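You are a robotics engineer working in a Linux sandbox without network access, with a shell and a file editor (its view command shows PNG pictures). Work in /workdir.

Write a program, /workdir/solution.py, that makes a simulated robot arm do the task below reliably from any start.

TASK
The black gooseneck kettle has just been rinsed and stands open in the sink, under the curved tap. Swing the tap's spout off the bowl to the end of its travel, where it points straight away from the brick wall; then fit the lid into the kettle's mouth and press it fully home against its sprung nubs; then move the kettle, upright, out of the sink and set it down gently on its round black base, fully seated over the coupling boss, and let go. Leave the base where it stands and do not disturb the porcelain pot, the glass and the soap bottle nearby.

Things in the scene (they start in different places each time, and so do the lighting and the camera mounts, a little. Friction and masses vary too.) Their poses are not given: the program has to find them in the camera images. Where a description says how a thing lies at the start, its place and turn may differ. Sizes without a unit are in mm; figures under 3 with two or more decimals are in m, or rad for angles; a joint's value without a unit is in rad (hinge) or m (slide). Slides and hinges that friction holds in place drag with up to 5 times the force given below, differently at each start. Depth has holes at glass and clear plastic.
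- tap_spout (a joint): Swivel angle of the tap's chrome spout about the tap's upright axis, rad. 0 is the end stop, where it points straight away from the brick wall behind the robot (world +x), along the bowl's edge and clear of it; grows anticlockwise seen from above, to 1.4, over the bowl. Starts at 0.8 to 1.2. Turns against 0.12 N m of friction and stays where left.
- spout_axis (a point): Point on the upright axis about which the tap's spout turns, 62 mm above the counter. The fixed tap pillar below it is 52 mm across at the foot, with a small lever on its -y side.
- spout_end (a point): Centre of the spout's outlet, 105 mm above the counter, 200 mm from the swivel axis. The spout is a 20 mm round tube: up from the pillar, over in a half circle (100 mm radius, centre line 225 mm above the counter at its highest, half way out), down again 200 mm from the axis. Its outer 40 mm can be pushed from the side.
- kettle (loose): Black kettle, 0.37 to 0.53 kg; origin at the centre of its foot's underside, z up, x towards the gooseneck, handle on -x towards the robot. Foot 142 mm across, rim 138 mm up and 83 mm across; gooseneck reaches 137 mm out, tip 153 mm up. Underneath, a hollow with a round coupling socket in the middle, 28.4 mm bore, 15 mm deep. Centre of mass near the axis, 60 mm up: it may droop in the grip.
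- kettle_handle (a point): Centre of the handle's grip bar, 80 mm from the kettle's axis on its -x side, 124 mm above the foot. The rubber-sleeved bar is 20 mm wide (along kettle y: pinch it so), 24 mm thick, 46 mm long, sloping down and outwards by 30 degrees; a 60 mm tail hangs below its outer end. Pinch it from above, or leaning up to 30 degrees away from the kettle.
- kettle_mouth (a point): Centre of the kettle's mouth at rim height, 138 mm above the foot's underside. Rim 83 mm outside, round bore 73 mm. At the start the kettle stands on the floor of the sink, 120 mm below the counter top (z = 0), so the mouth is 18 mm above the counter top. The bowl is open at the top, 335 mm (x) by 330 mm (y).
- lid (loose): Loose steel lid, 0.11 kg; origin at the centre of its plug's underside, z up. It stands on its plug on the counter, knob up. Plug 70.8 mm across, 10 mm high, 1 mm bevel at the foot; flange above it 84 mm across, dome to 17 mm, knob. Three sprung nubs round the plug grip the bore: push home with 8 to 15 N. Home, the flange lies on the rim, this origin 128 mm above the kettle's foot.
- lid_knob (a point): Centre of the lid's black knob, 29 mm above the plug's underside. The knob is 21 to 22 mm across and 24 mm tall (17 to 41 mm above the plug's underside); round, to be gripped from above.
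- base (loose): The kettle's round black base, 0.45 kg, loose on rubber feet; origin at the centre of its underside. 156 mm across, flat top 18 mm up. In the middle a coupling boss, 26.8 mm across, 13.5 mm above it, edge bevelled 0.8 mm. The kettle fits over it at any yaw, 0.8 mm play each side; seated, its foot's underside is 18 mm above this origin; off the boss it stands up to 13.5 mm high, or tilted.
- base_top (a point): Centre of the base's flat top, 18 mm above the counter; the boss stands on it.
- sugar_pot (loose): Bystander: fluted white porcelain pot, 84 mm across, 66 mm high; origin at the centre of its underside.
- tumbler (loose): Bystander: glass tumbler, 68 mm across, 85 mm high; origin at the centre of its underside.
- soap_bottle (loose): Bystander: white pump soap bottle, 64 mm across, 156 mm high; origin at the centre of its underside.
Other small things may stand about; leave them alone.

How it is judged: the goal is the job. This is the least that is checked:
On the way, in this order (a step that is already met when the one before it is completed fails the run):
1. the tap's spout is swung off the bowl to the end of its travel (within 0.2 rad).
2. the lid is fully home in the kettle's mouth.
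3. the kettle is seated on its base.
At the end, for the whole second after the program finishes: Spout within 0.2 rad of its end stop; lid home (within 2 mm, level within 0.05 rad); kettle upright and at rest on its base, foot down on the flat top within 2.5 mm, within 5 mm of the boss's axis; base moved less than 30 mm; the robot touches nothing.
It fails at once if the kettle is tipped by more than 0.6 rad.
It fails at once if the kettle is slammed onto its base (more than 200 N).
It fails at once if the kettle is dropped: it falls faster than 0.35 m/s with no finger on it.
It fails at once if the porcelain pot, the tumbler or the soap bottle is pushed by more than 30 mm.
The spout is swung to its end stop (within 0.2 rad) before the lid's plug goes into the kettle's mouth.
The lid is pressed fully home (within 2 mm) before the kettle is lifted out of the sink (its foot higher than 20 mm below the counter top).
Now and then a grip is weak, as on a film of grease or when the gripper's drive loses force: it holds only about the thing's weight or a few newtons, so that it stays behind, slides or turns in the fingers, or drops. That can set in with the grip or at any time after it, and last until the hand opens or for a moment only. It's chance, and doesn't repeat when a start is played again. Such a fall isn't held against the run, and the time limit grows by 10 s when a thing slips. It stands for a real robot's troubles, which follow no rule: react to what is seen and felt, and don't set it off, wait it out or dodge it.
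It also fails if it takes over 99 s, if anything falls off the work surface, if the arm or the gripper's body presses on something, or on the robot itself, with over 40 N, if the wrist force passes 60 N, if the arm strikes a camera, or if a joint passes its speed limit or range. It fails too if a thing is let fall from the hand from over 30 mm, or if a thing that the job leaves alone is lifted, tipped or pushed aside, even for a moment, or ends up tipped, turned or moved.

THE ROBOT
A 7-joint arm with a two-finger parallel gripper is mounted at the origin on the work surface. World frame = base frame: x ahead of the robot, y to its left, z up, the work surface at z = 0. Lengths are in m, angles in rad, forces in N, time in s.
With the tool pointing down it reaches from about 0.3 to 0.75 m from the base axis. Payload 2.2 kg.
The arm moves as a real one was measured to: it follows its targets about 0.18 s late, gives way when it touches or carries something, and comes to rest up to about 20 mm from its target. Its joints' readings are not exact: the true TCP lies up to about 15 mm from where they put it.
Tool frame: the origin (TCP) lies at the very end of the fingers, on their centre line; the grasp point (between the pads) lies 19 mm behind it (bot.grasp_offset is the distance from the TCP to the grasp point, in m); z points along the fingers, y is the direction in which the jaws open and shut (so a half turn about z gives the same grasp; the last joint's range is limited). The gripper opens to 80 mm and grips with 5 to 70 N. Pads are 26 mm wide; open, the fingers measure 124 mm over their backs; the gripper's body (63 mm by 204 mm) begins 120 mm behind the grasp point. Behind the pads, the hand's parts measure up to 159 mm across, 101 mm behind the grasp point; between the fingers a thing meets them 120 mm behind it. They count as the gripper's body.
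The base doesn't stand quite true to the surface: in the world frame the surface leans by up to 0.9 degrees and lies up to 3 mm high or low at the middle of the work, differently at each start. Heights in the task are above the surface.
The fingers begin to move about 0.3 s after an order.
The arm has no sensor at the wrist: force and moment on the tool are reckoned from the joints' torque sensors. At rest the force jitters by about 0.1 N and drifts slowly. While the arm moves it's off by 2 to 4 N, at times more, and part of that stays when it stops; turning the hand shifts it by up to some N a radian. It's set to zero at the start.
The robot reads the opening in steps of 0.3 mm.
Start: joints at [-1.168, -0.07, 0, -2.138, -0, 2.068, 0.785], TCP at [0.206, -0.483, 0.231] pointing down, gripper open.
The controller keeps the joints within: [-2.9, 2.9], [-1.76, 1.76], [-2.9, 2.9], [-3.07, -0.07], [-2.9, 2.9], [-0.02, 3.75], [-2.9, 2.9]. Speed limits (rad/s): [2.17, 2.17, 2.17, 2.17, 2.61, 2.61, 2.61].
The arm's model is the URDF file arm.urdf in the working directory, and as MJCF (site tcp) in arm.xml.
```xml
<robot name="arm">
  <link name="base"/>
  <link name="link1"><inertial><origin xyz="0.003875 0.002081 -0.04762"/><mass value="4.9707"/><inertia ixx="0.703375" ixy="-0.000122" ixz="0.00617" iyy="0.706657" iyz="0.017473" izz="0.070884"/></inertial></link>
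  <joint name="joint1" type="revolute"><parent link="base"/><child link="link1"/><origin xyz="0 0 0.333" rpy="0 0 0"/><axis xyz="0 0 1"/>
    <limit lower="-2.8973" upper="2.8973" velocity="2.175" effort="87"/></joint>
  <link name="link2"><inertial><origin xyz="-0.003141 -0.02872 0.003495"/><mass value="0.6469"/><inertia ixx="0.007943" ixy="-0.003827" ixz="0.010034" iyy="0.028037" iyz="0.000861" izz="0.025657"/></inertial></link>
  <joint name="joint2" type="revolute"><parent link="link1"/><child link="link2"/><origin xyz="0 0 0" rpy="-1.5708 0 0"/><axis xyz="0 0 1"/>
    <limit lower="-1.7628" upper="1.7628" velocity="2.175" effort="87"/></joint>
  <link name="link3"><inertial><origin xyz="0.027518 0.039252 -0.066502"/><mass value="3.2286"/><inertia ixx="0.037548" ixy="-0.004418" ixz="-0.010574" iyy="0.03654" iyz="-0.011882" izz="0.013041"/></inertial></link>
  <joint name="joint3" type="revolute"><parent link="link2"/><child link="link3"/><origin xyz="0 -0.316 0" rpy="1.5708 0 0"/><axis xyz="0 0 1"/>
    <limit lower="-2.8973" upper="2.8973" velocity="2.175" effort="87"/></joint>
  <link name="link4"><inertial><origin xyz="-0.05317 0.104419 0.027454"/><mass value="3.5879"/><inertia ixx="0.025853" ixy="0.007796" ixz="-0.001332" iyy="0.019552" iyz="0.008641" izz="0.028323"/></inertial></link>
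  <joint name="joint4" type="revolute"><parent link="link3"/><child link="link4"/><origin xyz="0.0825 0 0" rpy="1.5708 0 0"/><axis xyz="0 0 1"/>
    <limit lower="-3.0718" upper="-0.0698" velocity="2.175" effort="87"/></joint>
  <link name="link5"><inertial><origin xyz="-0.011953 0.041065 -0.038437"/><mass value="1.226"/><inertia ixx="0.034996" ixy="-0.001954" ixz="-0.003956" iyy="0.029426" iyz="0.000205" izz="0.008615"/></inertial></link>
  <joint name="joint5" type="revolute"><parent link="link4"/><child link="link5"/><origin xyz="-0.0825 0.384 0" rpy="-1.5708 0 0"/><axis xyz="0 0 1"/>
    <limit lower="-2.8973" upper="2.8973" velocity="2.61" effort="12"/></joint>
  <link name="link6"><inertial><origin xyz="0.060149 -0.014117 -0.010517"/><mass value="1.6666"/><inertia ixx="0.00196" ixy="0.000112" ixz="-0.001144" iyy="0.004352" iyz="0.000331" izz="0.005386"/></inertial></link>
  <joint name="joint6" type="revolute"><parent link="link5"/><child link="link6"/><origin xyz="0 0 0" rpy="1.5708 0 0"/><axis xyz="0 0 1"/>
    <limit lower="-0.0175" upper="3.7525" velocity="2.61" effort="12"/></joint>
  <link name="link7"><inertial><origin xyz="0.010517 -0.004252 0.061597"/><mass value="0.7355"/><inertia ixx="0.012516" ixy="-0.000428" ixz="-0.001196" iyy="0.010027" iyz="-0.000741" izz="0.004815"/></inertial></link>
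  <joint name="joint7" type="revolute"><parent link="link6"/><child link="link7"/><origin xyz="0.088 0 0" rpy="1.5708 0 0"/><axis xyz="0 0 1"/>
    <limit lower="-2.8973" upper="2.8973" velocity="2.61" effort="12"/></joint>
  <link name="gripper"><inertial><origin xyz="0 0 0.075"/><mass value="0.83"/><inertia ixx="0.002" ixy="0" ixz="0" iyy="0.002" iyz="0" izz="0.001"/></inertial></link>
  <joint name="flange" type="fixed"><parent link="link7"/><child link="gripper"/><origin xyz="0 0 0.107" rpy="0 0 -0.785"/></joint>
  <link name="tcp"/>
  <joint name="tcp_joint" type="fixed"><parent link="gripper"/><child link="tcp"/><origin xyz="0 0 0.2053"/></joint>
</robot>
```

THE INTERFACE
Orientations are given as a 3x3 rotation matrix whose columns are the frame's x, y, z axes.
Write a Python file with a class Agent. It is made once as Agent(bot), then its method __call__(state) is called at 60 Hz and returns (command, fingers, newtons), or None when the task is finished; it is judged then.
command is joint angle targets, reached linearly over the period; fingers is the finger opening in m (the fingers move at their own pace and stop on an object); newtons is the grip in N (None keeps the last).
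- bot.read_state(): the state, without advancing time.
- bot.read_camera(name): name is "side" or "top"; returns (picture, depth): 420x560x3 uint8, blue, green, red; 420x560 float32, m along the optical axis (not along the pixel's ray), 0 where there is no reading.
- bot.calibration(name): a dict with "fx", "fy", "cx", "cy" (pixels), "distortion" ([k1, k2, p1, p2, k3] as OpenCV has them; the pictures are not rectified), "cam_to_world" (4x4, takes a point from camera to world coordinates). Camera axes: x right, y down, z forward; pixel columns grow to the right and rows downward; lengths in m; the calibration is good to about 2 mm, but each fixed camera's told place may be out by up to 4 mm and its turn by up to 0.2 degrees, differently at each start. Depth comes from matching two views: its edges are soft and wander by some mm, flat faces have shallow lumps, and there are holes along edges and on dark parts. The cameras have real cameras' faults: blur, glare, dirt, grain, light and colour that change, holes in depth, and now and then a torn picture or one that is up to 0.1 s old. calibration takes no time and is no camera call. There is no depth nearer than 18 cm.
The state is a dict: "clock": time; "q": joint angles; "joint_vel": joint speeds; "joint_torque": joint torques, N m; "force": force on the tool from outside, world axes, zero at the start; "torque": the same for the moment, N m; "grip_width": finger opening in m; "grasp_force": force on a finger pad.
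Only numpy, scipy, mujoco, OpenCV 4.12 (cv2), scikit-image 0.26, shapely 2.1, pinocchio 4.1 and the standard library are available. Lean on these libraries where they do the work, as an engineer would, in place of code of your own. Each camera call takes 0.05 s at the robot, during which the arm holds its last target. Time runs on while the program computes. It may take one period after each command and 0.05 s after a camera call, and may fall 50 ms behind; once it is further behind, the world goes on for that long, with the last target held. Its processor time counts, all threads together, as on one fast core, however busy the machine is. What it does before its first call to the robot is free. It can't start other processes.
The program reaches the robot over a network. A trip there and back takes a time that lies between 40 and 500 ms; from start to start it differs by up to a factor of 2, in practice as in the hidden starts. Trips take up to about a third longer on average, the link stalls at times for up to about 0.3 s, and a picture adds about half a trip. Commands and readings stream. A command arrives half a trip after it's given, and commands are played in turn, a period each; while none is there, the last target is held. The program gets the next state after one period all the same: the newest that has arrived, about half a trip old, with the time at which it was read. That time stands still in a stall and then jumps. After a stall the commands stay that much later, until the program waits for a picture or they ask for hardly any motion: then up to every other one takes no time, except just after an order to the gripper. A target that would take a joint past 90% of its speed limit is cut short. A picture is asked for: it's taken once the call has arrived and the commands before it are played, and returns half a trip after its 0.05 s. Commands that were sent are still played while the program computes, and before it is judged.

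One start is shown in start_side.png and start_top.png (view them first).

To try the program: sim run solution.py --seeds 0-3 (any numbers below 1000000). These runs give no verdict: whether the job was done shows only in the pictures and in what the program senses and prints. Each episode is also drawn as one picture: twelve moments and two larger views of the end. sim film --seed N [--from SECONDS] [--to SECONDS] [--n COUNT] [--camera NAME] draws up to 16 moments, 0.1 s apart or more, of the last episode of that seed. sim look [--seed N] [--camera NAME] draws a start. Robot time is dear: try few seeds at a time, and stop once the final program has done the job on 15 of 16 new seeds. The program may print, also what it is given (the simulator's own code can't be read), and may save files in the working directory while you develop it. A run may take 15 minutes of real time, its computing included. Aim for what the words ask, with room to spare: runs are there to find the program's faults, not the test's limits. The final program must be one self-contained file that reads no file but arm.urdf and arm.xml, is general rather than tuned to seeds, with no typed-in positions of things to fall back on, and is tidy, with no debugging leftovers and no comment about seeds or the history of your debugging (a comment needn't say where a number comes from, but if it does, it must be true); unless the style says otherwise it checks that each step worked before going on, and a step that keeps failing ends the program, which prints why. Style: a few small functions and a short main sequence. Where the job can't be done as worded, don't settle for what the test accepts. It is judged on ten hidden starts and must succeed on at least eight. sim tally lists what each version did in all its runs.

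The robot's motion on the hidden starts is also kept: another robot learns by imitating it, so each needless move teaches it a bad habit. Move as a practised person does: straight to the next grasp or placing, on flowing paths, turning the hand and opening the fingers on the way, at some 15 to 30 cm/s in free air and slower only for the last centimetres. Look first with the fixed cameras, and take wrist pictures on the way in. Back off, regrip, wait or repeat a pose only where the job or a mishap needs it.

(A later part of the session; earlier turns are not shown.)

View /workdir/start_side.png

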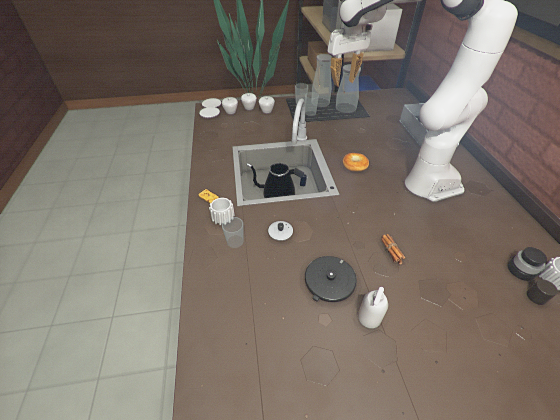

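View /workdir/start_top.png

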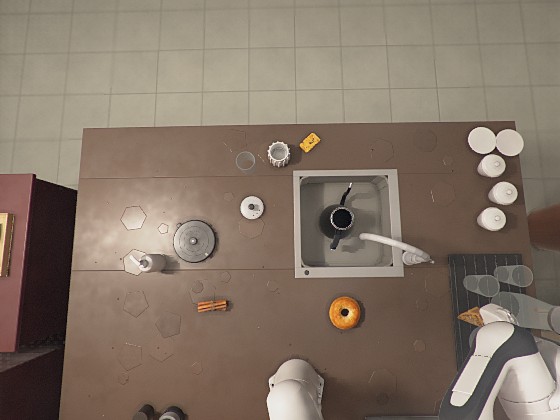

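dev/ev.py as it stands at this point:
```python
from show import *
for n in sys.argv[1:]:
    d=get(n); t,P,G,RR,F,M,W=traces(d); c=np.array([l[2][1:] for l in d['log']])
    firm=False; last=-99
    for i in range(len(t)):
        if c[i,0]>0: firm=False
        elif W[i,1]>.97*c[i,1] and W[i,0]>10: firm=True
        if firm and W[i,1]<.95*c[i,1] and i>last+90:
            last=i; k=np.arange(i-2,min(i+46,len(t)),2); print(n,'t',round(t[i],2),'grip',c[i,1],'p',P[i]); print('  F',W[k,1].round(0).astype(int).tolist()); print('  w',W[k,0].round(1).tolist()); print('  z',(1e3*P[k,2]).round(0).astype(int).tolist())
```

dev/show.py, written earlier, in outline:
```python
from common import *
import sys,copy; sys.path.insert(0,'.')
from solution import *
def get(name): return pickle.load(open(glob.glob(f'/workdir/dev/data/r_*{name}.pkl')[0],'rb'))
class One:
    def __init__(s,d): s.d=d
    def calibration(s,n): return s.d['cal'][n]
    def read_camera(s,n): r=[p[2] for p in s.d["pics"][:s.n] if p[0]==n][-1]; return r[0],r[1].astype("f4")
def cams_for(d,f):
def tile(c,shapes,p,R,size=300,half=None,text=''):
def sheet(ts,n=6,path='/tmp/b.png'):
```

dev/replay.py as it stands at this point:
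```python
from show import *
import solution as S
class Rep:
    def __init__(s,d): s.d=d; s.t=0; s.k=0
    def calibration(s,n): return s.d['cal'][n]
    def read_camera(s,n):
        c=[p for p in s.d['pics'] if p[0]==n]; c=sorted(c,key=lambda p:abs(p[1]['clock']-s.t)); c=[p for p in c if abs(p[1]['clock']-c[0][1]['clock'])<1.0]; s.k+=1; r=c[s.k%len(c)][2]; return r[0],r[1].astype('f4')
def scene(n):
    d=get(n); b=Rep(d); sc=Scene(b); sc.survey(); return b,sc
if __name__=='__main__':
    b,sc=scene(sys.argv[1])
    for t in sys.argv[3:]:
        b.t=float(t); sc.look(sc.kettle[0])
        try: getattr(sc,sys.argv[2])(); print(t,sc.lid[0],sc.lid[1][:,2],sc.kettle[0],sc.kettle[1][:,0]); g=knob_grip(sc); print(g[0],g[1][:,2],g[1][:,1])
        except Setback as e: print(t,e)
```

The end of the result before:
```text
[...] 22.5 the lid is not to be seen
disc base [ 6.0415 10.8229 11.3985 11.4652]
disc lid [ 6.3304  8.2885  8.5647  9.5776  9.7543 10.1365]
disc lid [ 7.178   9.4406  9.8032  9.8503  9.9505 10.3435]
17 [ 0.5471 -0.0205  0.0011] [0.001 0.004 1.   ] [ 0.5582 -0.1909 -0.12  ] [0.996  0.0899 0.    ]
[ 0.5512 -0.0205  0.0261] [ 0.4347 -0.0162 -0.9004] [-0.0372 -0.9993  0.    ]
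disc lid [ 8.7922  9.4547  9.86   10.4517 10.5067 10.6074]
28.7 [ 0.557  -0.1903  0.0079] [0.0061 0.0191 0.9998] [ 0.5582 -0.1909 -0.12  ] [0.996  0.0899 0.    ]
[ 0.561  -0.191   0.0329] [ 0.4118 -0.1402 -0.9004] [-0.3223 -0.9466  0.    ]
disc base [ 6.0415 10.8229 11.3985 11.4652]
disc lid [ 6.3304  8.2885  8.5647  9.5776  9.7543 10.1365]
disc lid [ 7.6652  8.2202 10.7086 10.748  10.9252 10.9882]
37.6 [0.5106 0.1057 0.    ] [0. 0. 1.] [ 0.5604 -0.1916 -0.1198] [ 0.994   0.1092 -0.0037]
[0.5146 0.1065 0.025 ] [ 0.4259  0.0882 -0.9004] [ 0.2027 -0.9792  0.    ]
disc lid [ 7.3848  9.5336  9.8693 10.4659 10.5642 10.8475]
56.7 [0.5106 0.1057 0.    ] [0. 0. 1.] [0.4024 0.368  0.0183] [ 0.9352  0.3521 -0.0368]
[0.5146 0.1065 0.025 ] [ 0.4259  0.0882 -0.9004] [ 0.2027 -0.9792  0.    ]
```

```bash
cd /workdir && mk(){ (cat solution.py dev/wrap.py; echo "FAULTS=$2"; cat dev/faults.py) > dev/f$1.py; }
mk 2 "[('lid',lambda d:np.hypot(*d[:2])>0.12,'open',0.25,True),('kettle',lambda d:np.hypot(*d[:2])>0.3,11,99,False)]"
(cat solution.py dev/wrap.py dev/hov.py; echo "FAULTS=[('lid',lambda d:bool(HOVER),'open',0.7,True),('kettle',lambda d:d[2]>0.1,10,99,False)]"; cat dev/faults.py) > dev/f3.py
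(sim run dev/f2.py --seeds 26 > /tmp/f1.txt; sim run dev/f3.py --seeds 27 > /tmp/f2.txt); cat /tmp/f1.txt /tmp/f2.txt | tee -a dev/runs.txt
```

```text
seed 26: ran (36.06 s, 1.97 s of it while the program computed)
  peaks (forces smoothed over 0.04 s; joint_speed as a share of its limit): {'wrist_N': 11.89, 'joint_speed': 0.4}
  printed:
    [0.1] disc base [ 5.941 10.688 10.751 11.153 11.666]
    [0.1] disc lid [ 6.004  8.543  8.828  8.962  9.023 10.204]
    [8.5] spout 0.02
    [12.2] FAULT lid ('open', 0.25, True) [ 0.55  -0.009  0.082]
    [13.3] slip
    [13.5] fit_lid: the lid slipped out of the fingers
    [15.7] disc lid [ 8.535  9.511  9.886  9.892 10.11  10.145]
    [19.6] fit_lid: no grip on the lid
    [21.4] disc lid [ 9.441  9.461  9.651  9.804 10.299 10.314]
    [24.4] disc lid [8.51  8.921 8.949 9.512 9.65  9.735]
    [24.4] fit_lid: the lid is not to be seen
    [26.4] disc lid [ 8.265  8.922  9.876 10.18  10.204 10.253]
    [28.1] disc lid [ 8.957  9.745  9.913  9.935 10.083 10.508]
    [34.7] fit_lid: no grip on the lid
    [34.7] Stopped: fit_lid failed 4 times.
    log 1799224019_12553
seed 26 drawn, picture: /workdir/pics/film_55_26.png
1 run
seed 27: ran (57.73 s, 1.4 s of it while the program computed)
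  peaks (forces smoothed over 0.04 s; joint_speed as a share of its limit): {'wrist_N': 26.55, 'joint_speed': 0.43}
  printed:
    [0.0] disc base [ 5.574 10.414 10.589 11.035]
    [0.0] disc lid [ 6.212  8.375  8.503  9.051  9.627 10.136]
    [8.3] spout 0.02
    [13.3] held err [-0.184  2.57   0.388] [-0.002 -0.003 -0.   ]
    [13.3] FAULT lid ('open', 0.7, True) [ 0.554 -0.162  0.061]
    [14.8] slip
    [14.9] fit_lid: the lid slipped out of the fingers
    [17.1] disc lid [ 8.58   9.329 10.565 10.714 10.858 11.039]
    [21.1] held err [-1.059 -0.502  2.425] [ 0.003  0.003 -0.   ]
    [24.3] pressed 0.826 26.77
    [26.7] lid home [-0.331 -0.069  0.559] [0.004 0.013 1.   ]
    [29.4] slip
    [29.9] seat_kettle: the grip gave way
    [31.6] disc lid [ 6.957  8.444 10.04  10.116 10.157 10.418]
    [31.6] final [ 8.692 -7.387 -1.449] 0.135
    [35.3] FAULT kettle (10, 99, False) [ 0.486 -0.161  0.088]
    [35.6] slip
    [35.8] held err [-129.621   48.878  -19.485] [ 0.37   0.938 -0.019]
    [40.6] seat_kettle: the grip on the kettle is weak
    [42.3] disc lid [ 8.337  9.345  9.84  10.133 10.185 10.542]
    [42.3] final [ 7.097 -1.847 -8.871] 0.136
    [51.0] held err [-8.541  0.456 -7.456] [-0.004  0.043  0.   ]
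    [54.0] pressed 0.134 7.475
    [56.0] final [ 0.655 -1.051  0.523] 0.769
    [56.0] Done: spout at its stop, lid home, kettle seated.
    log 1799224216_14431
seed 27 drawn, picture: /workdir/pics/film_56_27.png
1 run
```

```bash
cd /workdir && python dev/ev.py 14431; python - <<'EOF'
import sys; sys.path.insert(0,'dev')
from show import *
d=get('12553')
for f in d['fits']:
    if f['t']>9: print(round(f['t'],1),[s[1] for s in f['shapes']],f['p'].round(3),(1e3*(f['fit'][0]-f['p'])).round(1),round(f['fit'][2],2),f['fit'][1][:,2].round(2))
out=[]
for t in (15.9,21.6,24.6,28.3):
    im=min([p for p in d['pics'] if p[0]=='top'],key=lambda p:abs(p[1]['clock']-t))[2][0]
    out.append(cv2.resize(im[100:300,250:450],None,fx=3,fy=3,interpolation=cv2.INTER_CUBIC))
cv2.imwrite('/tmp/a.png',np.vstack([np.hstack(out[:2]),np.hstack(out[2:])]))
EOF
```

View /tmp/a.png

```text
14431 t 14.58 grip 40.0 p [ 0.5642 -0.1904  0.0593]
  F [40, 8, 9, 9, 9, 10, 12, 12, 12, 12, 12, 12, 12, 12, 12, 12, 12, 12, 12, 12, 12, 11, 7, 4]
  w [11.7, 7.5, 4.5, 2.4, 1.4, 0.7, 0.3, 0.3, 0.3, 0.3, 0.3, 0.3, 0.3, 0.3, 0.3, 0.3, 0.3, 0.3, 0.3, 0.3, 0.3, 0.7, 2.1, 4.5]
  z [59, 59, 60, 60, 60, 60, 60, 60, 59, 59, 59, 59, 59, 59, 59, 59, 59, 59, 59, 59, 59, 59, 59, 59]
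14431 t 29.25 grip 70.0 p [ 0.4885 -0.1541 -0.0168]
  F [69, 39, 16, 12, 12, 11, 11, 11, 11, 11, 11, 11, 11, 11, 11, 11, 11, 11, 11, 11, 11, 11, 11, 11]
  w [17.5, 17.5, 18.9, 19.2, 19.2, 19.2, 19.2, 19.2, 19.2, 19.2, 19.2, 19.2, 19.2, 19.2, 19.2, 19.2, 19.2, 19.2, 19.2, 19.2, 19.2, 19.2, 19.2, 19.2]
  z [-17, -17, -17, -17, -16, -16, -15, -14, -12, -11, -10, -8, -7, -7, -6, -6, -6, -6, -6, -6, -6, -6, -6, -7]
14431 t 35.39 grip 70.0 p [ 0.4893 -0.1641  0.0679]
  F [70, 10, 10, 10, 10, 10, 10, 10, 10, 10, 10, 10, 10, 10, 10, 10, 10, 10, 10, 10, 10, 10, 10, 10]
  w [16.5, 18.2, 19.2, 19.2, 19.2, 19.2, 19.2, 19.2, 19.2, 19.2, 19.2, 19.2, 19.2, 19.2, 19.2, 19.2, 19.2, 19.2, 19.2, 19.2, 19.2, 19.2, 19.2, 19.2]
  z [61, 68, 75, 82, 89, 96, 102, 108, 114, 118, 121, 124, 125, 126, 126, 126, 126, 126, 125, 125, 124, 124, 122, 121]
14431 t 37.31 grip 70.0 p [ 0.6254 -0.2122  0.1147]
  F [10, 10, 10, 10, 10, 10, 10, 10, 10, 10, 10, 10, 10, 10, 10, 10, 10, 10, 10, 10, 10, 10, 10, 10]
  w [19.6, 19.6, 19.6, 19.9, 19.9, 19.9, 20.2, 20.2, 19.9, 19.9, 19.9, 19.9, 19.9, 19.9, 19.9, 19.9, 19.9, 19.9, 19.9, 19.9, 19.9, 19.9, 19.9, 19.9]
  z [116, 115, 113, 111, 108, 104, 99, 94, 89, 84, 79, 75, 71, 68, 69, 69, 69, 69, 69, 69, 69, 69, 69, 69]
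14431 t 38.83 grip 12.0 p [ 0.6311 -0.2121  0.0676]
  F [10, 10, 10, 10, 10, 10, 10, 10, 10, 10, 10, 10, 10, 10, 10, 10, 10, 10, 10, 10, 10, 10, 10, 10]
  w [19.9, 19.9, 19.9, 19.9, 19.9, 19.9, 19.9, 19.9, 19.9, 19.9, 19.9, 19.9, 19.9, 19.6, 19.6, 19.6, 19.6, 19.6, 19.6, 19.6, 19.6, 19.6, 19.6, 19.6]
  z [68, 68, 67, 67, 67, 67, 67, 66, 66, 66, 65, 64, 64, 63, 62, 61, 60, 59, 57, 56, 54, 53, 52, 52]
14431 t 40.34 grip 12.0 p [ 0.5026 -0.1642  0.012 ]
  F [11, 11, 10, 10, 10, 10, 10, 10, 10, 10, 12, 12, 12, 12, 12, 12, 12, 12, 12, 10, 2, 0, 1, 2]
  w [18.2, 18.2, 18.2, 18.2, 18.2, 18.2, 18.2, 18.2, 18.2, 18.2, 17.8, 17.8, 17.8, 17.8, 17.8, 17.8, 17.8, 17.8, 17.8, 18.2, 19.6, 22.0, 24.0, 28.1]
  z [15, 12, 9, 7, 5, 2, 0, -1, -3, -3, -4, -4, -4, -4, -4, -4, -4, -5, -5, -5, -6, -7, -8, -10]
15.7 ['blue'] [0.511 0.106 0.   ] [-2.8 -1.1  0.3] 0.05 [ 0. -0.  1.]
15.7 ['blue'] [0.76  0.114 0.   ] [13.1 12.2  5.5] 0.12 [0. 0. 1.]
15.7 ['blue'] [0.784 0.146 0.   ] [-7.4 -4.1  4.5] 0.3 [-0.   -0.01  1.  ]
15.7 ['blue'] [ 0.36  -0.018  0.   ] [ -8.1 -11.7   3. ] 0.09 [-0. -0.  1.]
15.7 ['blue'] [ 0.58  -0.178  0.   ] [-14.7 -18.6   5.5] 0.5 [-0.    0.01  1.  ]
15.7 ['blue'] [0.752 0.142 0.   ] [ 0.9 -4.1  3.5] 0.15 [ 0.   -0.01  1.  ]
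15.7 ['blue'] [0.511 0.106 0.   ] [ 21.4  15.3 -12.2] 0.17 [-0.15 -0.01  0.99]
15.7 ['blue'] [0.76  0.114 0.   ] [14.9 15.3 10.1] 0.2 [0.01 0.14 0.99]
15.7 ['blue'] [0.784 0.146 0.   ] [-7.  -5.2  6.3] 0.31 [-0.06 -0.13  0.99]
15.7 ['blue'] [ 0.36  -0.018  0.   ] [ -0.8 -12.4  11.4] 0.18 [-0.17 -0.18  0.97]
15.7 ['blue'] [ 0.58  -0.178  0.   ] [-15.1 -18.9   7.4] 0.55 [0.01 0.07 1.  ]
15.7 ['blue'] [0.752 0.142 0.   ] [18.2 -6.8  1.2] 0.21 [ 0.27 -0.16  0.95]
15.7 ['dark'] [ 0.565 -0.196  0.018] [ 0.3 -0.6  0. ] 0.63 [0. 0. 1.]
15.7 ['warm'] [ 0.542 -0.161  0.114] [ 1.   4.2 -0.7] 0.33 [ 0.42 -0.12 -0.9 ]
21.4 ['blue'] [ 0.532 -0.166  0.   ] [-1.5 14.2 -2.7] 0.2 [ 0. -0.  1.]
21.4 ['blue'] [ 0.436 -0.274 -0.12 ] [ 8.2  1.1 -3.9] 0.15 [-0.  0.  1.]
21.4 ['blue'] [ 0.392 -0.094 -0.12 ] [ 9.  -2.   0.3] 0.18 [ 0. -0.  1.]
21.4 ['blue'] [ 0.5   -0.182  0.   ] [-4.6 -0.7  2.7] 0.19 [-0.01  0.    1.  ]
21.4 ['blue'] [ 0.532 -0.25   0.   ] [-13.1  -4.5   4. ] 0.23 [-0.01 -0.    1.  ]
21.4 ['blue'] [ 0.532 -0.166  0.   ] [-3.7 15.7 -2. ] 0.24 [ 0.14 -0.1   0.98]
21.4 ['blue'] [ 0.436 -0.274 -0.12 ] [ 9.   0.6 -3.5] 0.17 [-0.06  0.02  1.  ]
21.4 ['blue'] [ 0.392 -0.094 -0.12 ] [ 8.  -0.5  0.2] 0.16 [0.03 0.   1.  ]
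21.4 ['blue'] [ 0.5   -0.182  0.   ] [ -1.   14.7 -10.8] 0.2 [-0.09 -0.26  0.96]
21.4 ['blue'] [ 0.532 -0.25   0.   ] [-7.9 -4.6  0.6] 0.23 [-0.15 -0.1   0.98]
24.4 ['blue'] [ 0.684 -0.186  0.   ] [15.8  5.6 -6.2] 0.12 [ 0. -0.  1.]
24.4 ['blue'] [ 0.66  -0.318 -0.12 ] [-0.2 18.8 -7.5] 0.16 [ 0. -0.  1.]
24.4 ['blue'] [ 0.564 -0.234  0.   ] [ -2.9  14.3 -12.5] 0.19 [0.   0.01 1.  ]
24.4 ['blue'] [ 0.572 -0.322 -0.12 ] [ 5.1 -2.7 -1.1] 0.18 [ 0. -0.  1.]
24.4 ['blue'] [ 0.684 -0.186  0.   ] [17.1  2.9 -9.2] 0.12 [0.03 0.   1.  ]
24.4 ['blue'] [ 0.66  -0.318 -0.12 ] [ 1.3 18.8 -9.6] 0.18 [ 0.   -0.06  1.  ]
24.4 ['blue'] [ 0.564 -0.234  0.   ] [ -8.  -18.8  13.1] 0.18 [-0.14 -0.13  0.98]
24.4 ['blue'] [ 0.572 -0.322 -0.12 ] [14.1 17.4 -0.1] 0.14 [-0.    0.11  0.99]
26.4 ['blue'] [ 0.532 -0.162  0.   ] [-1.1  2.1 -5.4] 0.15 [ 0. -0.  1.]
26.4 ['blue'] [ 0.66  -0.046 -0.12 ] [0. 0. 0.] 0.0 [0. 0. 1.]
26.4 ['blue'] [ 0.688 -0.186  0.   ] [12.8  3.8 -7.3] 0.11 [ 0. -0.  1.]
26.4 ['blue'] [ 0.664 -0.322 -0.12 ] [ 1.4 -0.3 -4.1] 0.21 [ 0. -0.  1.]
26.4 ['blue'] [ 0.452 -0.15  -0.12 ] [-3.3  8.  -2.6] 0.21 [ 0. -0.  1.]
26.4 ['blue'] [ 0.532 -0.162  0.   ] [-3.7  3.2 -7.7] 0.17 [ 0.12 -0.1   0.99]
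26.4 ['blue'] [ 0.66  -0.046 -0.12 ] [0. 0. 0.] 0.0 [0. 0. 1.]
26.4 ['blue'] [ 0.688 -0.186  0.   ] [13.1  6.8 -8.4] 0.12 [0.07 0.02 1.  ]
26.4 ['blue'] [ 0.664 -0.322 -0.12 ] [-1.9 18.9 -9.5] 0.16 [ 0.01 -0.14  0.99]
26.4 ['blue'] [ 0.452 -0.15  -0.12 ] [-3.4  8.8 -2.1] 0.22 [ 0.04 -0.02  1.  ]
28.1 ['blue'] [ 0.552 -0.174  0.   ] [ 12.8 -22.4   5.2] 0.49 [0.   0.01 1.  ]
28.1 ['blue'] [ 0.644 -0.054 -0.12 ] [ 4.7 -2.   1.2] 0.08 [-0. -0.  1.]
28.1 ['blue'] [ 0.692 -0.186  0.   ] [ 9.2  4.3 -7.3] 0.12 [ 0. -0.  1.]
28.1 ['blue'] [ 0.66 -0.31 -0.12] [ 5.9 14.1 -3.1] 0.18 [0. 0. 1.]
28.1 ['blue'] [ 0.46  -0.054 -0.12 ] [-0.7  3.1 -0.4] 0.17 [-0.  0.  1.]
28.1 ['blue'] [ 0.552 -0.174  0.   ] [ 12.7 -23.1   7.1] 0.52 [0.02 0.07 1.  ]
28.1 ['blue'] [ 0.644 -0.054 -0.12 ] [ 4.6 -8.8  2.6] 0.1 [-0.03 -0.02  1.  ]
28.1 ['blue'] [ 0.692 -0.186  0.   ] [ 9.   5.2 -7.9] 0.12 [ 0.05 -0.02  1.  ]
28.1 ['blue'] [ 0.66 -0.31 -0.12] [ 6.7 15.1 -4.7] 0.19 [0.06 0.04 1.  ]
28.1 ['blue'] [ 0.46  -0.054 -0.12 ] [-0.1  3.3 -0.6] 0.18 [0.   0.01 1.  ]
28.1 ['dark'] [ 0.565 -0.197  0.018] [-0.2 -0.   0. ] 0.66 [0. 0. 1.]
31.6 ['warm'] [ 0.548 -0.187  0.066] [-1.  -0.4 -1.7] 0.38 [ 0.4  -0.13 -0.91]
```

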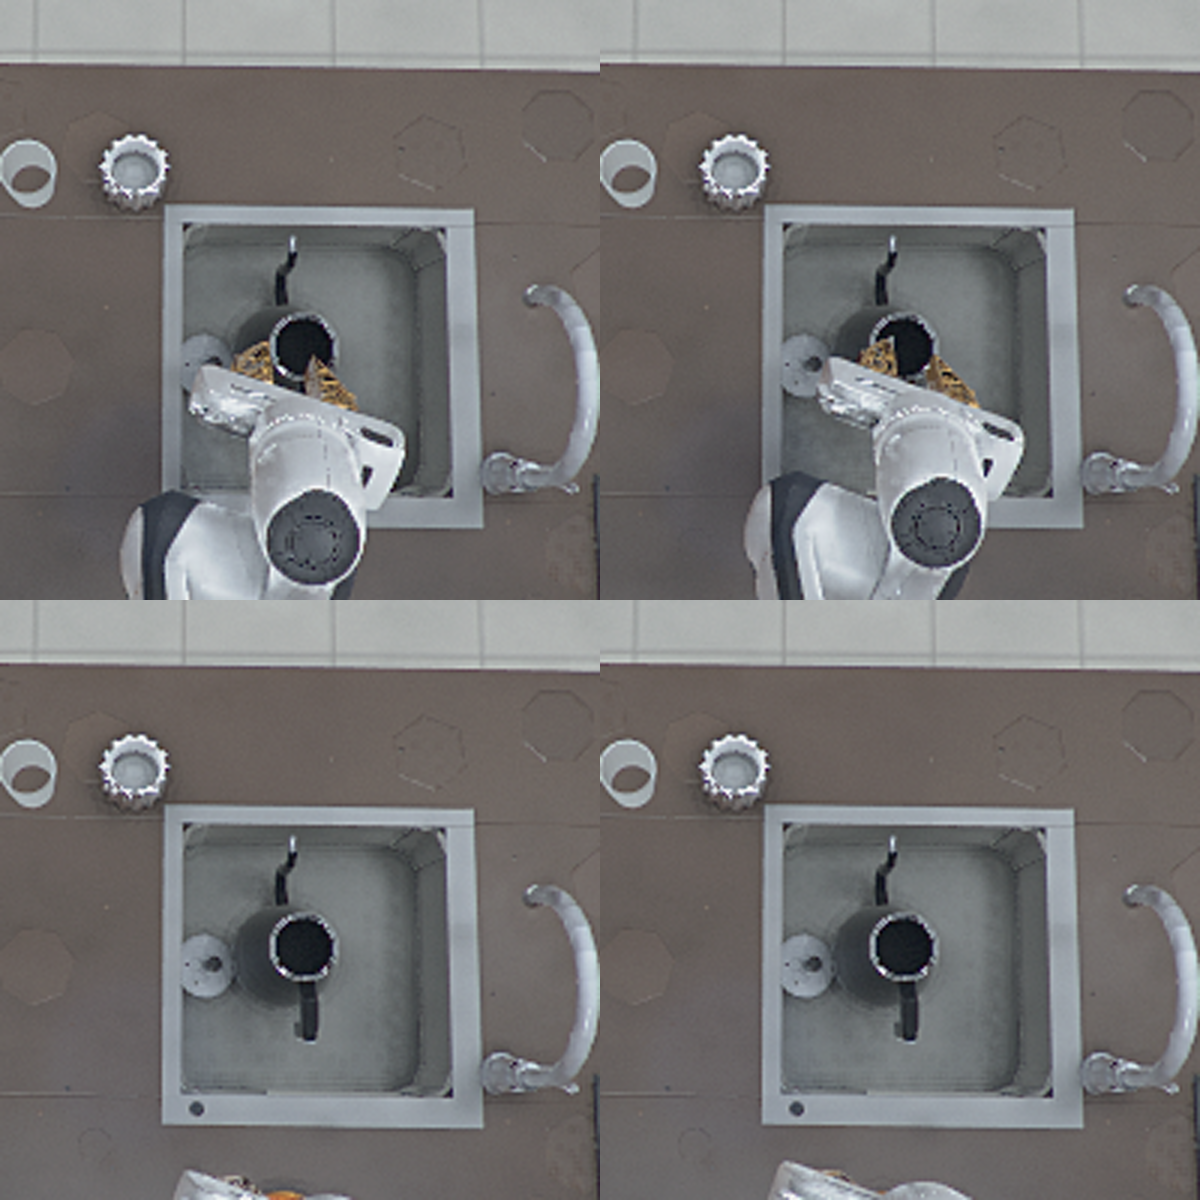

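```bash
cd /workdir && cat > dev/spot.py <<'EOF'
from replay import *
S.print=lambda *a:None
def score(top,places):
    dome,beyond=[top.brightness(places[:,None]+rings(ring,count=12)) for ring in ((0.028,0.014),(0.052,0.01))]
    knob=top.brightness(places+0.038*UP)
    a=np.sort(dome)[:,3]-knob; b=np.median(dome-beyond,1)
    return a,b
def floor(sc,p): return np.select([(abs(p-sc.bowl)[:,:2]<0.166).all(1),np.linalg.norm(level(p-sc.seat),axis=1)<0.08],[SINK_FLOOR,BASE_TOP+BOSS/2])
def test(sc,start,end,lift,tag):
    pl=GRID[sum(np.linalg.norm(level(GRID-x),axis=2) for x in(start,end))<np.linalg.norm(end-start)+0.4]; pl=pl+np.outer(floor(sc,pl)+lift,UP)
    a,b=score(sc.top,pl); s=np.minimum(a,1.0)+np.minimum(b,.3)*2+.1*a; k=s.argmax(); far=np.linalg.norm(level(pl-pl[k]),axis=1)>.04; j=np.where(far,s,-9).argmax()
    def m(p):
        return max(fit_outline(sc.cameras,[LID],p,UPRIGHT,[e]*3,[t,t,0]).match for e,t in((.006,.02),(.008,.15)))
    print(tag,pl[k].round(3),f'a={a[k]:.2f} b={b[k]:.2f} s={s[k]:.2f} m={m(pl[k]):.2f} | 2nd',pl[j].round(2),f'a={a[j]:.2f} b={b[j]:.2f} s={s[j]:.2f} m={m(pl[j]):.2f}')
for n in sys.argv[1:]:
    b,sc=scene(n); d=b.d; ts=sorted({round(f['t'],1) for f in d['fits'] if f['t']>1}); print(n,'lid',sc.lid[0].round(3),'kettle',sc.kettle[0].round(3),'seat',sc.seat.round(3))
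    test(sc,sc.lid[0],sc.kettle[0],0,'  survey')
    if n=='12553':
        for t in ts: b.t=t+.2; sc.look(sc.kettle[0]); test(sc,sc.lid[0],sc.kettle[0],0,f'  {t}')
        continue
    b.t=ts[0]+.2; sc.look(sc.lid[0]); test(sc,sc.lid[0],sc.kettle[0],0,'  above ')
    t=[f['t'] for f in d['fits'] if f['shapes'][0][1]=='warm'][-1]
    b.t=t+.2; sc.look(sc.kettle[0]); test(sc,sc.kettle[0],sc.seat,LID_HOME,'  closed')
    b.t=ts[-1]+.2; sc.look(sc.seat); test(sc,sc.kettle[0],sc.seat,LID_HOME,'  seated')
EOF
python dev/spot.py 12553 14356 14361 14353 14357 18185 18029 18315 19176 28309 2>&1 | grep -v ^disc
```

```text
12553 lid [0.511 0.106 0.   ] kettle [ 0.565 -0.196 -0.12 ] seat [0.409 0.372 0.018]
  survey [ 0.232 -0.17   0.   ] a=1.05 b=0.32 s=1.70 m=0.28 | 2nd [0.51 0.1  0.  ] a=0.84 b=0.67 s=1.52 m=0.77
  8.5 [0.376 0.014 0.   ] a=1.05 b=0.31 s=1.71 m=0.24 | 2nd [0.43 0.01 0.  ] a=0.93 b=0.33 s=1.62 m=0.30
  15.7 [ 0.412 -0.298 -0.12 ] a=1.06 b=0.27 s=1.65 m=0.29 | 2nd [ 0.45 -0.32 -0.12] a=0.73 b=0.34 s=1.40 m=0.26
  21.4 [ 0.424 -0.326 -0.12 ] a=0.90 b=0.29 s=1.57 m=0.32 | 2nd [ 0.46 -0.35 -0.12] a=0.72 b=0.21 s=1.22 m=0.33
  24.4 [ 0.552 -0.094 -0.12 ] a=0.53 b=0.33 s=1.18 m=0.52 | 2nd [ 0.69 -0.2  -0.12] a=0.97 b=0.05 s=1.17 m=0.19
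  26.4 [ 0.688 -0.202 -0.12 ] a=0.97 b=0.06 s=1.19 m=0.19 | 2nd [ 0.55 -0.09 -0.12] a=0.48 b=0.34 s=1.13 m=0.53
  28.1 [ 0.552 -0.094 -0.12 ] a=0.53 b=0.33 s=1.18 m=0.52 | 2nd [ 0.69 -0.2  -0.12] a=0.95 b=0.06 s=1.16 m=0.18
  31.6 [ 0.424 -0.318 -0.12 ] a=1.04 b=0.22 s=1.55 m=0.27 | 2nd [ 0.69 -0.2  -0.12] a=0.97 b=0.05 s=1.18 m=0.17
14356 lid [0.611 0.098 0.   ] kettle [ 0.534 -0.197 -0.12 ] seat [0.513 0.382 0.018]
  survey [0.604 0.098 0.   ] a=0.94 b=0.70 s=1.64 m=0.74 | 2nd [ 0.44 -0.24 -0.12] a=0.76 b=0.33 s=1.44 m=0.31
  above  [0.516 0.022 0.   ] a=0.92 b=0.29 s=1.59 m=0.29 | 2nd [0.61 0.11 0.  ] a=0.82 b=0.54 s=1.50 m=0.64
  closed [ 0.528 -0.19   0.008] a=0.98 b=1.20 s=1.68 m=0.82 | 2nd [0.71 0.08 0.13] a=0.59 b=0.66 s=1.25 m=0.29
  seated [ 0.256 -0.146  0.128] a=1.09 b=0.45 s=1.71 m=0.29 | 2nd [0.51 0.37 0.15] a=0.92 b=1.14 s=1.61 m=0.78
14361 lid [0.62  0.129 0.   ] kettle [ 0.553 -0.222 -0.12 ] seat [0.444 0.265 0.018]
  survey [0.624 0.13  0.   ] a=0.84 b=0.75 s=1.53 m=0.83 | 2nd [ 0.68 -0.28 -0.12] a=1.30 b=0.07 s=1.26 m=0.24
  above  [0.62  0.134 0.   ] a=0.93 b=0.70 s=1.63 m=0.79 | 2nd [ 0.68 -0.28 -0.12] a=1.08 b=0.15 s=1.40 m=0.19
  closed [ 0.552 -0.214  0.008] a=0.89 b=1.06 s=1.58 m=0.68 | 2nd [ 0.39 -0.35  0.01] a=0.87 b=0.36 s=1.56 m=0.24
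  seated [ 0.252 -0.154  0.128] a=1.03 b=0.23 s=1.56 m=0.25 | 2nd [0.44 0.27 0.15] a=0.80 b=1.23 s=1.48 m=0.66
14353 lid [0.488 0.109 0.   ] kettle [ 0.555 -0.252 -0.12 ] seat [0.453 0.322 0.018]
  survey [ 0.22  -0.166  0.   ] a=1.15 b=0.39 s=1.71 m=0.36 | 2nd [0.49 0.11 0.  ] a=0.92 b=0.68 s=1.61 m=0.77
  above  [ 0.22  -0.166  0.   ] a=1.17 b=0.38 s=1.72 m=0.34 | 2nd [0.36 0.02 0.  ] a=1.07 b=0.39 s=1.71 m=0.40
  closed [ 0.56  -0.25   0.008] a=0.96 b=1.04 s=1.66 m=0.66 | 2nd [ 0.47 -0.24  0.01] a=0.87 b=0.10 s=1.15 m=0.32
  seated [ 0.244 -0.142  0.128] a=1.03 b=0.41 s=1.70 m=0.20 | 2nd [0.45 0.31 0.15] a=0.93 b=1.38 s=1.62 m=0.77
14357 lid [0.628 0.047 0.   ] kettle [ 0.532 -0.153 -0.12 ] seat [0.63  0.235 0.018]
  survey [0.632 0.05  0.   ] a=0.53 b=0.35 s=1.19 m=0.70 | 2nd [ 0.66 -0.15 -0.12] a=1.21 b=0.02 s=1.16 m=0.20
  above  [0.628 0.05  0.   ] a=0.57 b=0.35 s=1.22 m=0.69 | 2nd [ 0.66 -0.15 -0.12] a=1.20 b=0.03 s=1.17 m=0.22
  closed [ 0.536 -0.154  0.008] a=0.51 b=0.47 s=1.16 m=0.63 | 2nd [ 0.63 -0.13  0.01] a=1.24 b=0.01 s=1.15 m=0.20
  seated [0.632 0.23  0.153] a=0.60 b=0.85 s=1.26 m=0.66 | 2nd [0.68 0.23 0.15] a=1.34 b=0.00 s=1.14 m=0.22
18185 lid [0.657 0.084 0.   ] kettle [ 0.559 -0.232 -0.12 ] seat [0.388 0.182 0.018]
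  survey [0.652 0.078 0.   ] a=0.96 b=0.62 s=1.66 m=0.81 | 2nd [ 0.65 -0.21 -0.12] a=1.59 b=-0.02 s=1.12 m=0.22
  above  [0.652 0.078 0.   ] a=0.96 b=0.31 s=1.66 m=0.82 | 2nd [0.56 0.01 0.  ] a=0.68 b=0.24 s=1.23 m=0.29
  closed [ 0.556 -0.226  0.008] a=0.93 b=0.73 s=1.62 m=0.65 | 2nd [ 0.25 -0.14  0.13] a=0.89 b=0.24 s=1.45 m=0.18
  seated [ 0.244 -0.146  0.128] a=1.11 b=0.52 s=1.71 m=0.14 | 2nd [0.27 0.13 0.13] a=0.67 b=0.34 s=1.33 m=0.27
18029 lid [0.502 0.085 0.   ] kettle [ 0.549 -0.188 -0.12 ] seat [0.478 0.365 0.018]
  survey [ 0.236 -0.17   0.   ] a=1.20 b=0.36 s=1.72 m=0.26 | 2nd [0.5  0.08 0.  ] a=0.90 b=0.60 s=1.60 m=0.83
  above  [ 0.24 -0.17  0.  ] a=1.35 b=0.42 s=1.73 m=0.31 | 2nd [ 0.37 -0.01  0.  ] a=0.95 b=0.27 s=1.58 m=0.38
  closed [ 0.544 -0.182  0.008] a=0.95 b=1.17 s=1.65 m=0.70 | 2nd [ 0.4  -0.03  0.13] a=0.59 b=0.30 s=1.24 m=0.22
  seated [ 0.26  -0.142  0.128] a=1.25 b=0.44 s=1.73 m=0.23 | 2nd [0.48 0.35 0.15] a=0.95 b=1.09 s=1.64 m=0.80
18315 lid [0.584 0.094 0.   ] kettle [ 0.543 -0.189 -0.12 ] seat [0.445 0.247 0.018]
  survey [0.576 0.094 0.   ] a=0.93 b=0.62 s=1.63 m=0.80 | 2nd [ 0.62 -0.21 -0.12] a=1.10 b=0.14 s=1.39 m=0.23
  above  [0.48 0.01 0.  ] a=0.99 b=0.21 s=1.50 m=0.20 | 2nd [0.58 0.1  0.  ] a=0.77 b=0.37 s=1.45 m=0.80
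  closed [ 0.54  -0.182  0.008] a=0.92 b=1.11 s=1.62 m=0.75 | 2nd [ 0.6  -0.18  0.01] a=1.33 b=0.06 s=1.26 m=0.15
  seated [ 0.26  -0.15   0.128] a=1.13 b=0.42 s=1.71 m=0.20 | 2nd [0.44 0.24 0.15] a=1.00 b=1.39 s=1.70 m=0.78
19176 lid [0.423 0.142 0.   ] kettle [ 0.551 -0.204 -0.12 ] seat [0.588 0.314 0.018]
  survey [ 0.228 -0.154  0.   ] a=1.70 b=0.43 s=1.77 m=0.34 | 2nd [0.42 0.13 0.  ] a=0.94 b=0.64 s=1.64 m=0.79
  above  [0.316 0.054 0.   ] a=1.14 b=0.74 s=1.71 m=0.17 | 2nd [ 0.23 -0.17  0.  ] a=1.06 b=0.36 s=1.71 m=0.28
  closed [ 0.644 -0.162  0.008] a=1.02 b=0.30 s=1.70 m=0.22 | 2nd [ 0.55 -0.2   0.01] a=1.00 b=1.09 s=1.70 m=0.65
  seated [0.58  0.302 0.153] a=1.00 b=1.33 s=1.70 m=0.76 | 2nd [0.54 0.32 0.15] a=1.07 b=0.28 s=1.66 m=0.19
28309 lid [0.453 0.057 0.   ] kettle [ 0.538 -0.185 -0.12 ] seat [0.505 0.229 0.018]
  survey [ 0.236 -0.166  0.   ] a=1.12 b=0.37 s=1.71 m=0.29 | 2nd [0.45 0.06 0.  ] a=0.84 b=0.67 s=1.53 m=0.75
  above  [ 0.308 -0.03   0.   ] a=1.15 b=0.31 s=1.71 m=0.19 | 2nd [ 0.36 -0.03  0.  ] a=1.11 b=0.32 s=1.71 m=0.31
  closed [ 0.536 -0.178  0.008] a=0.90 b=1.20 s=1.59 m=0.73 | 2nd [ 0.65 -0.17  0.01] a=1.10 b=0.10 s=1.31 m=0.14
  seated [0.3   0.182 0.128] a=1.11 b=0.72 s=1.71 m=0.12 | 2nd [ 0.26 -0.15  0.13] a=1.08 b=0.43 s=1.71 m=0.22
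```

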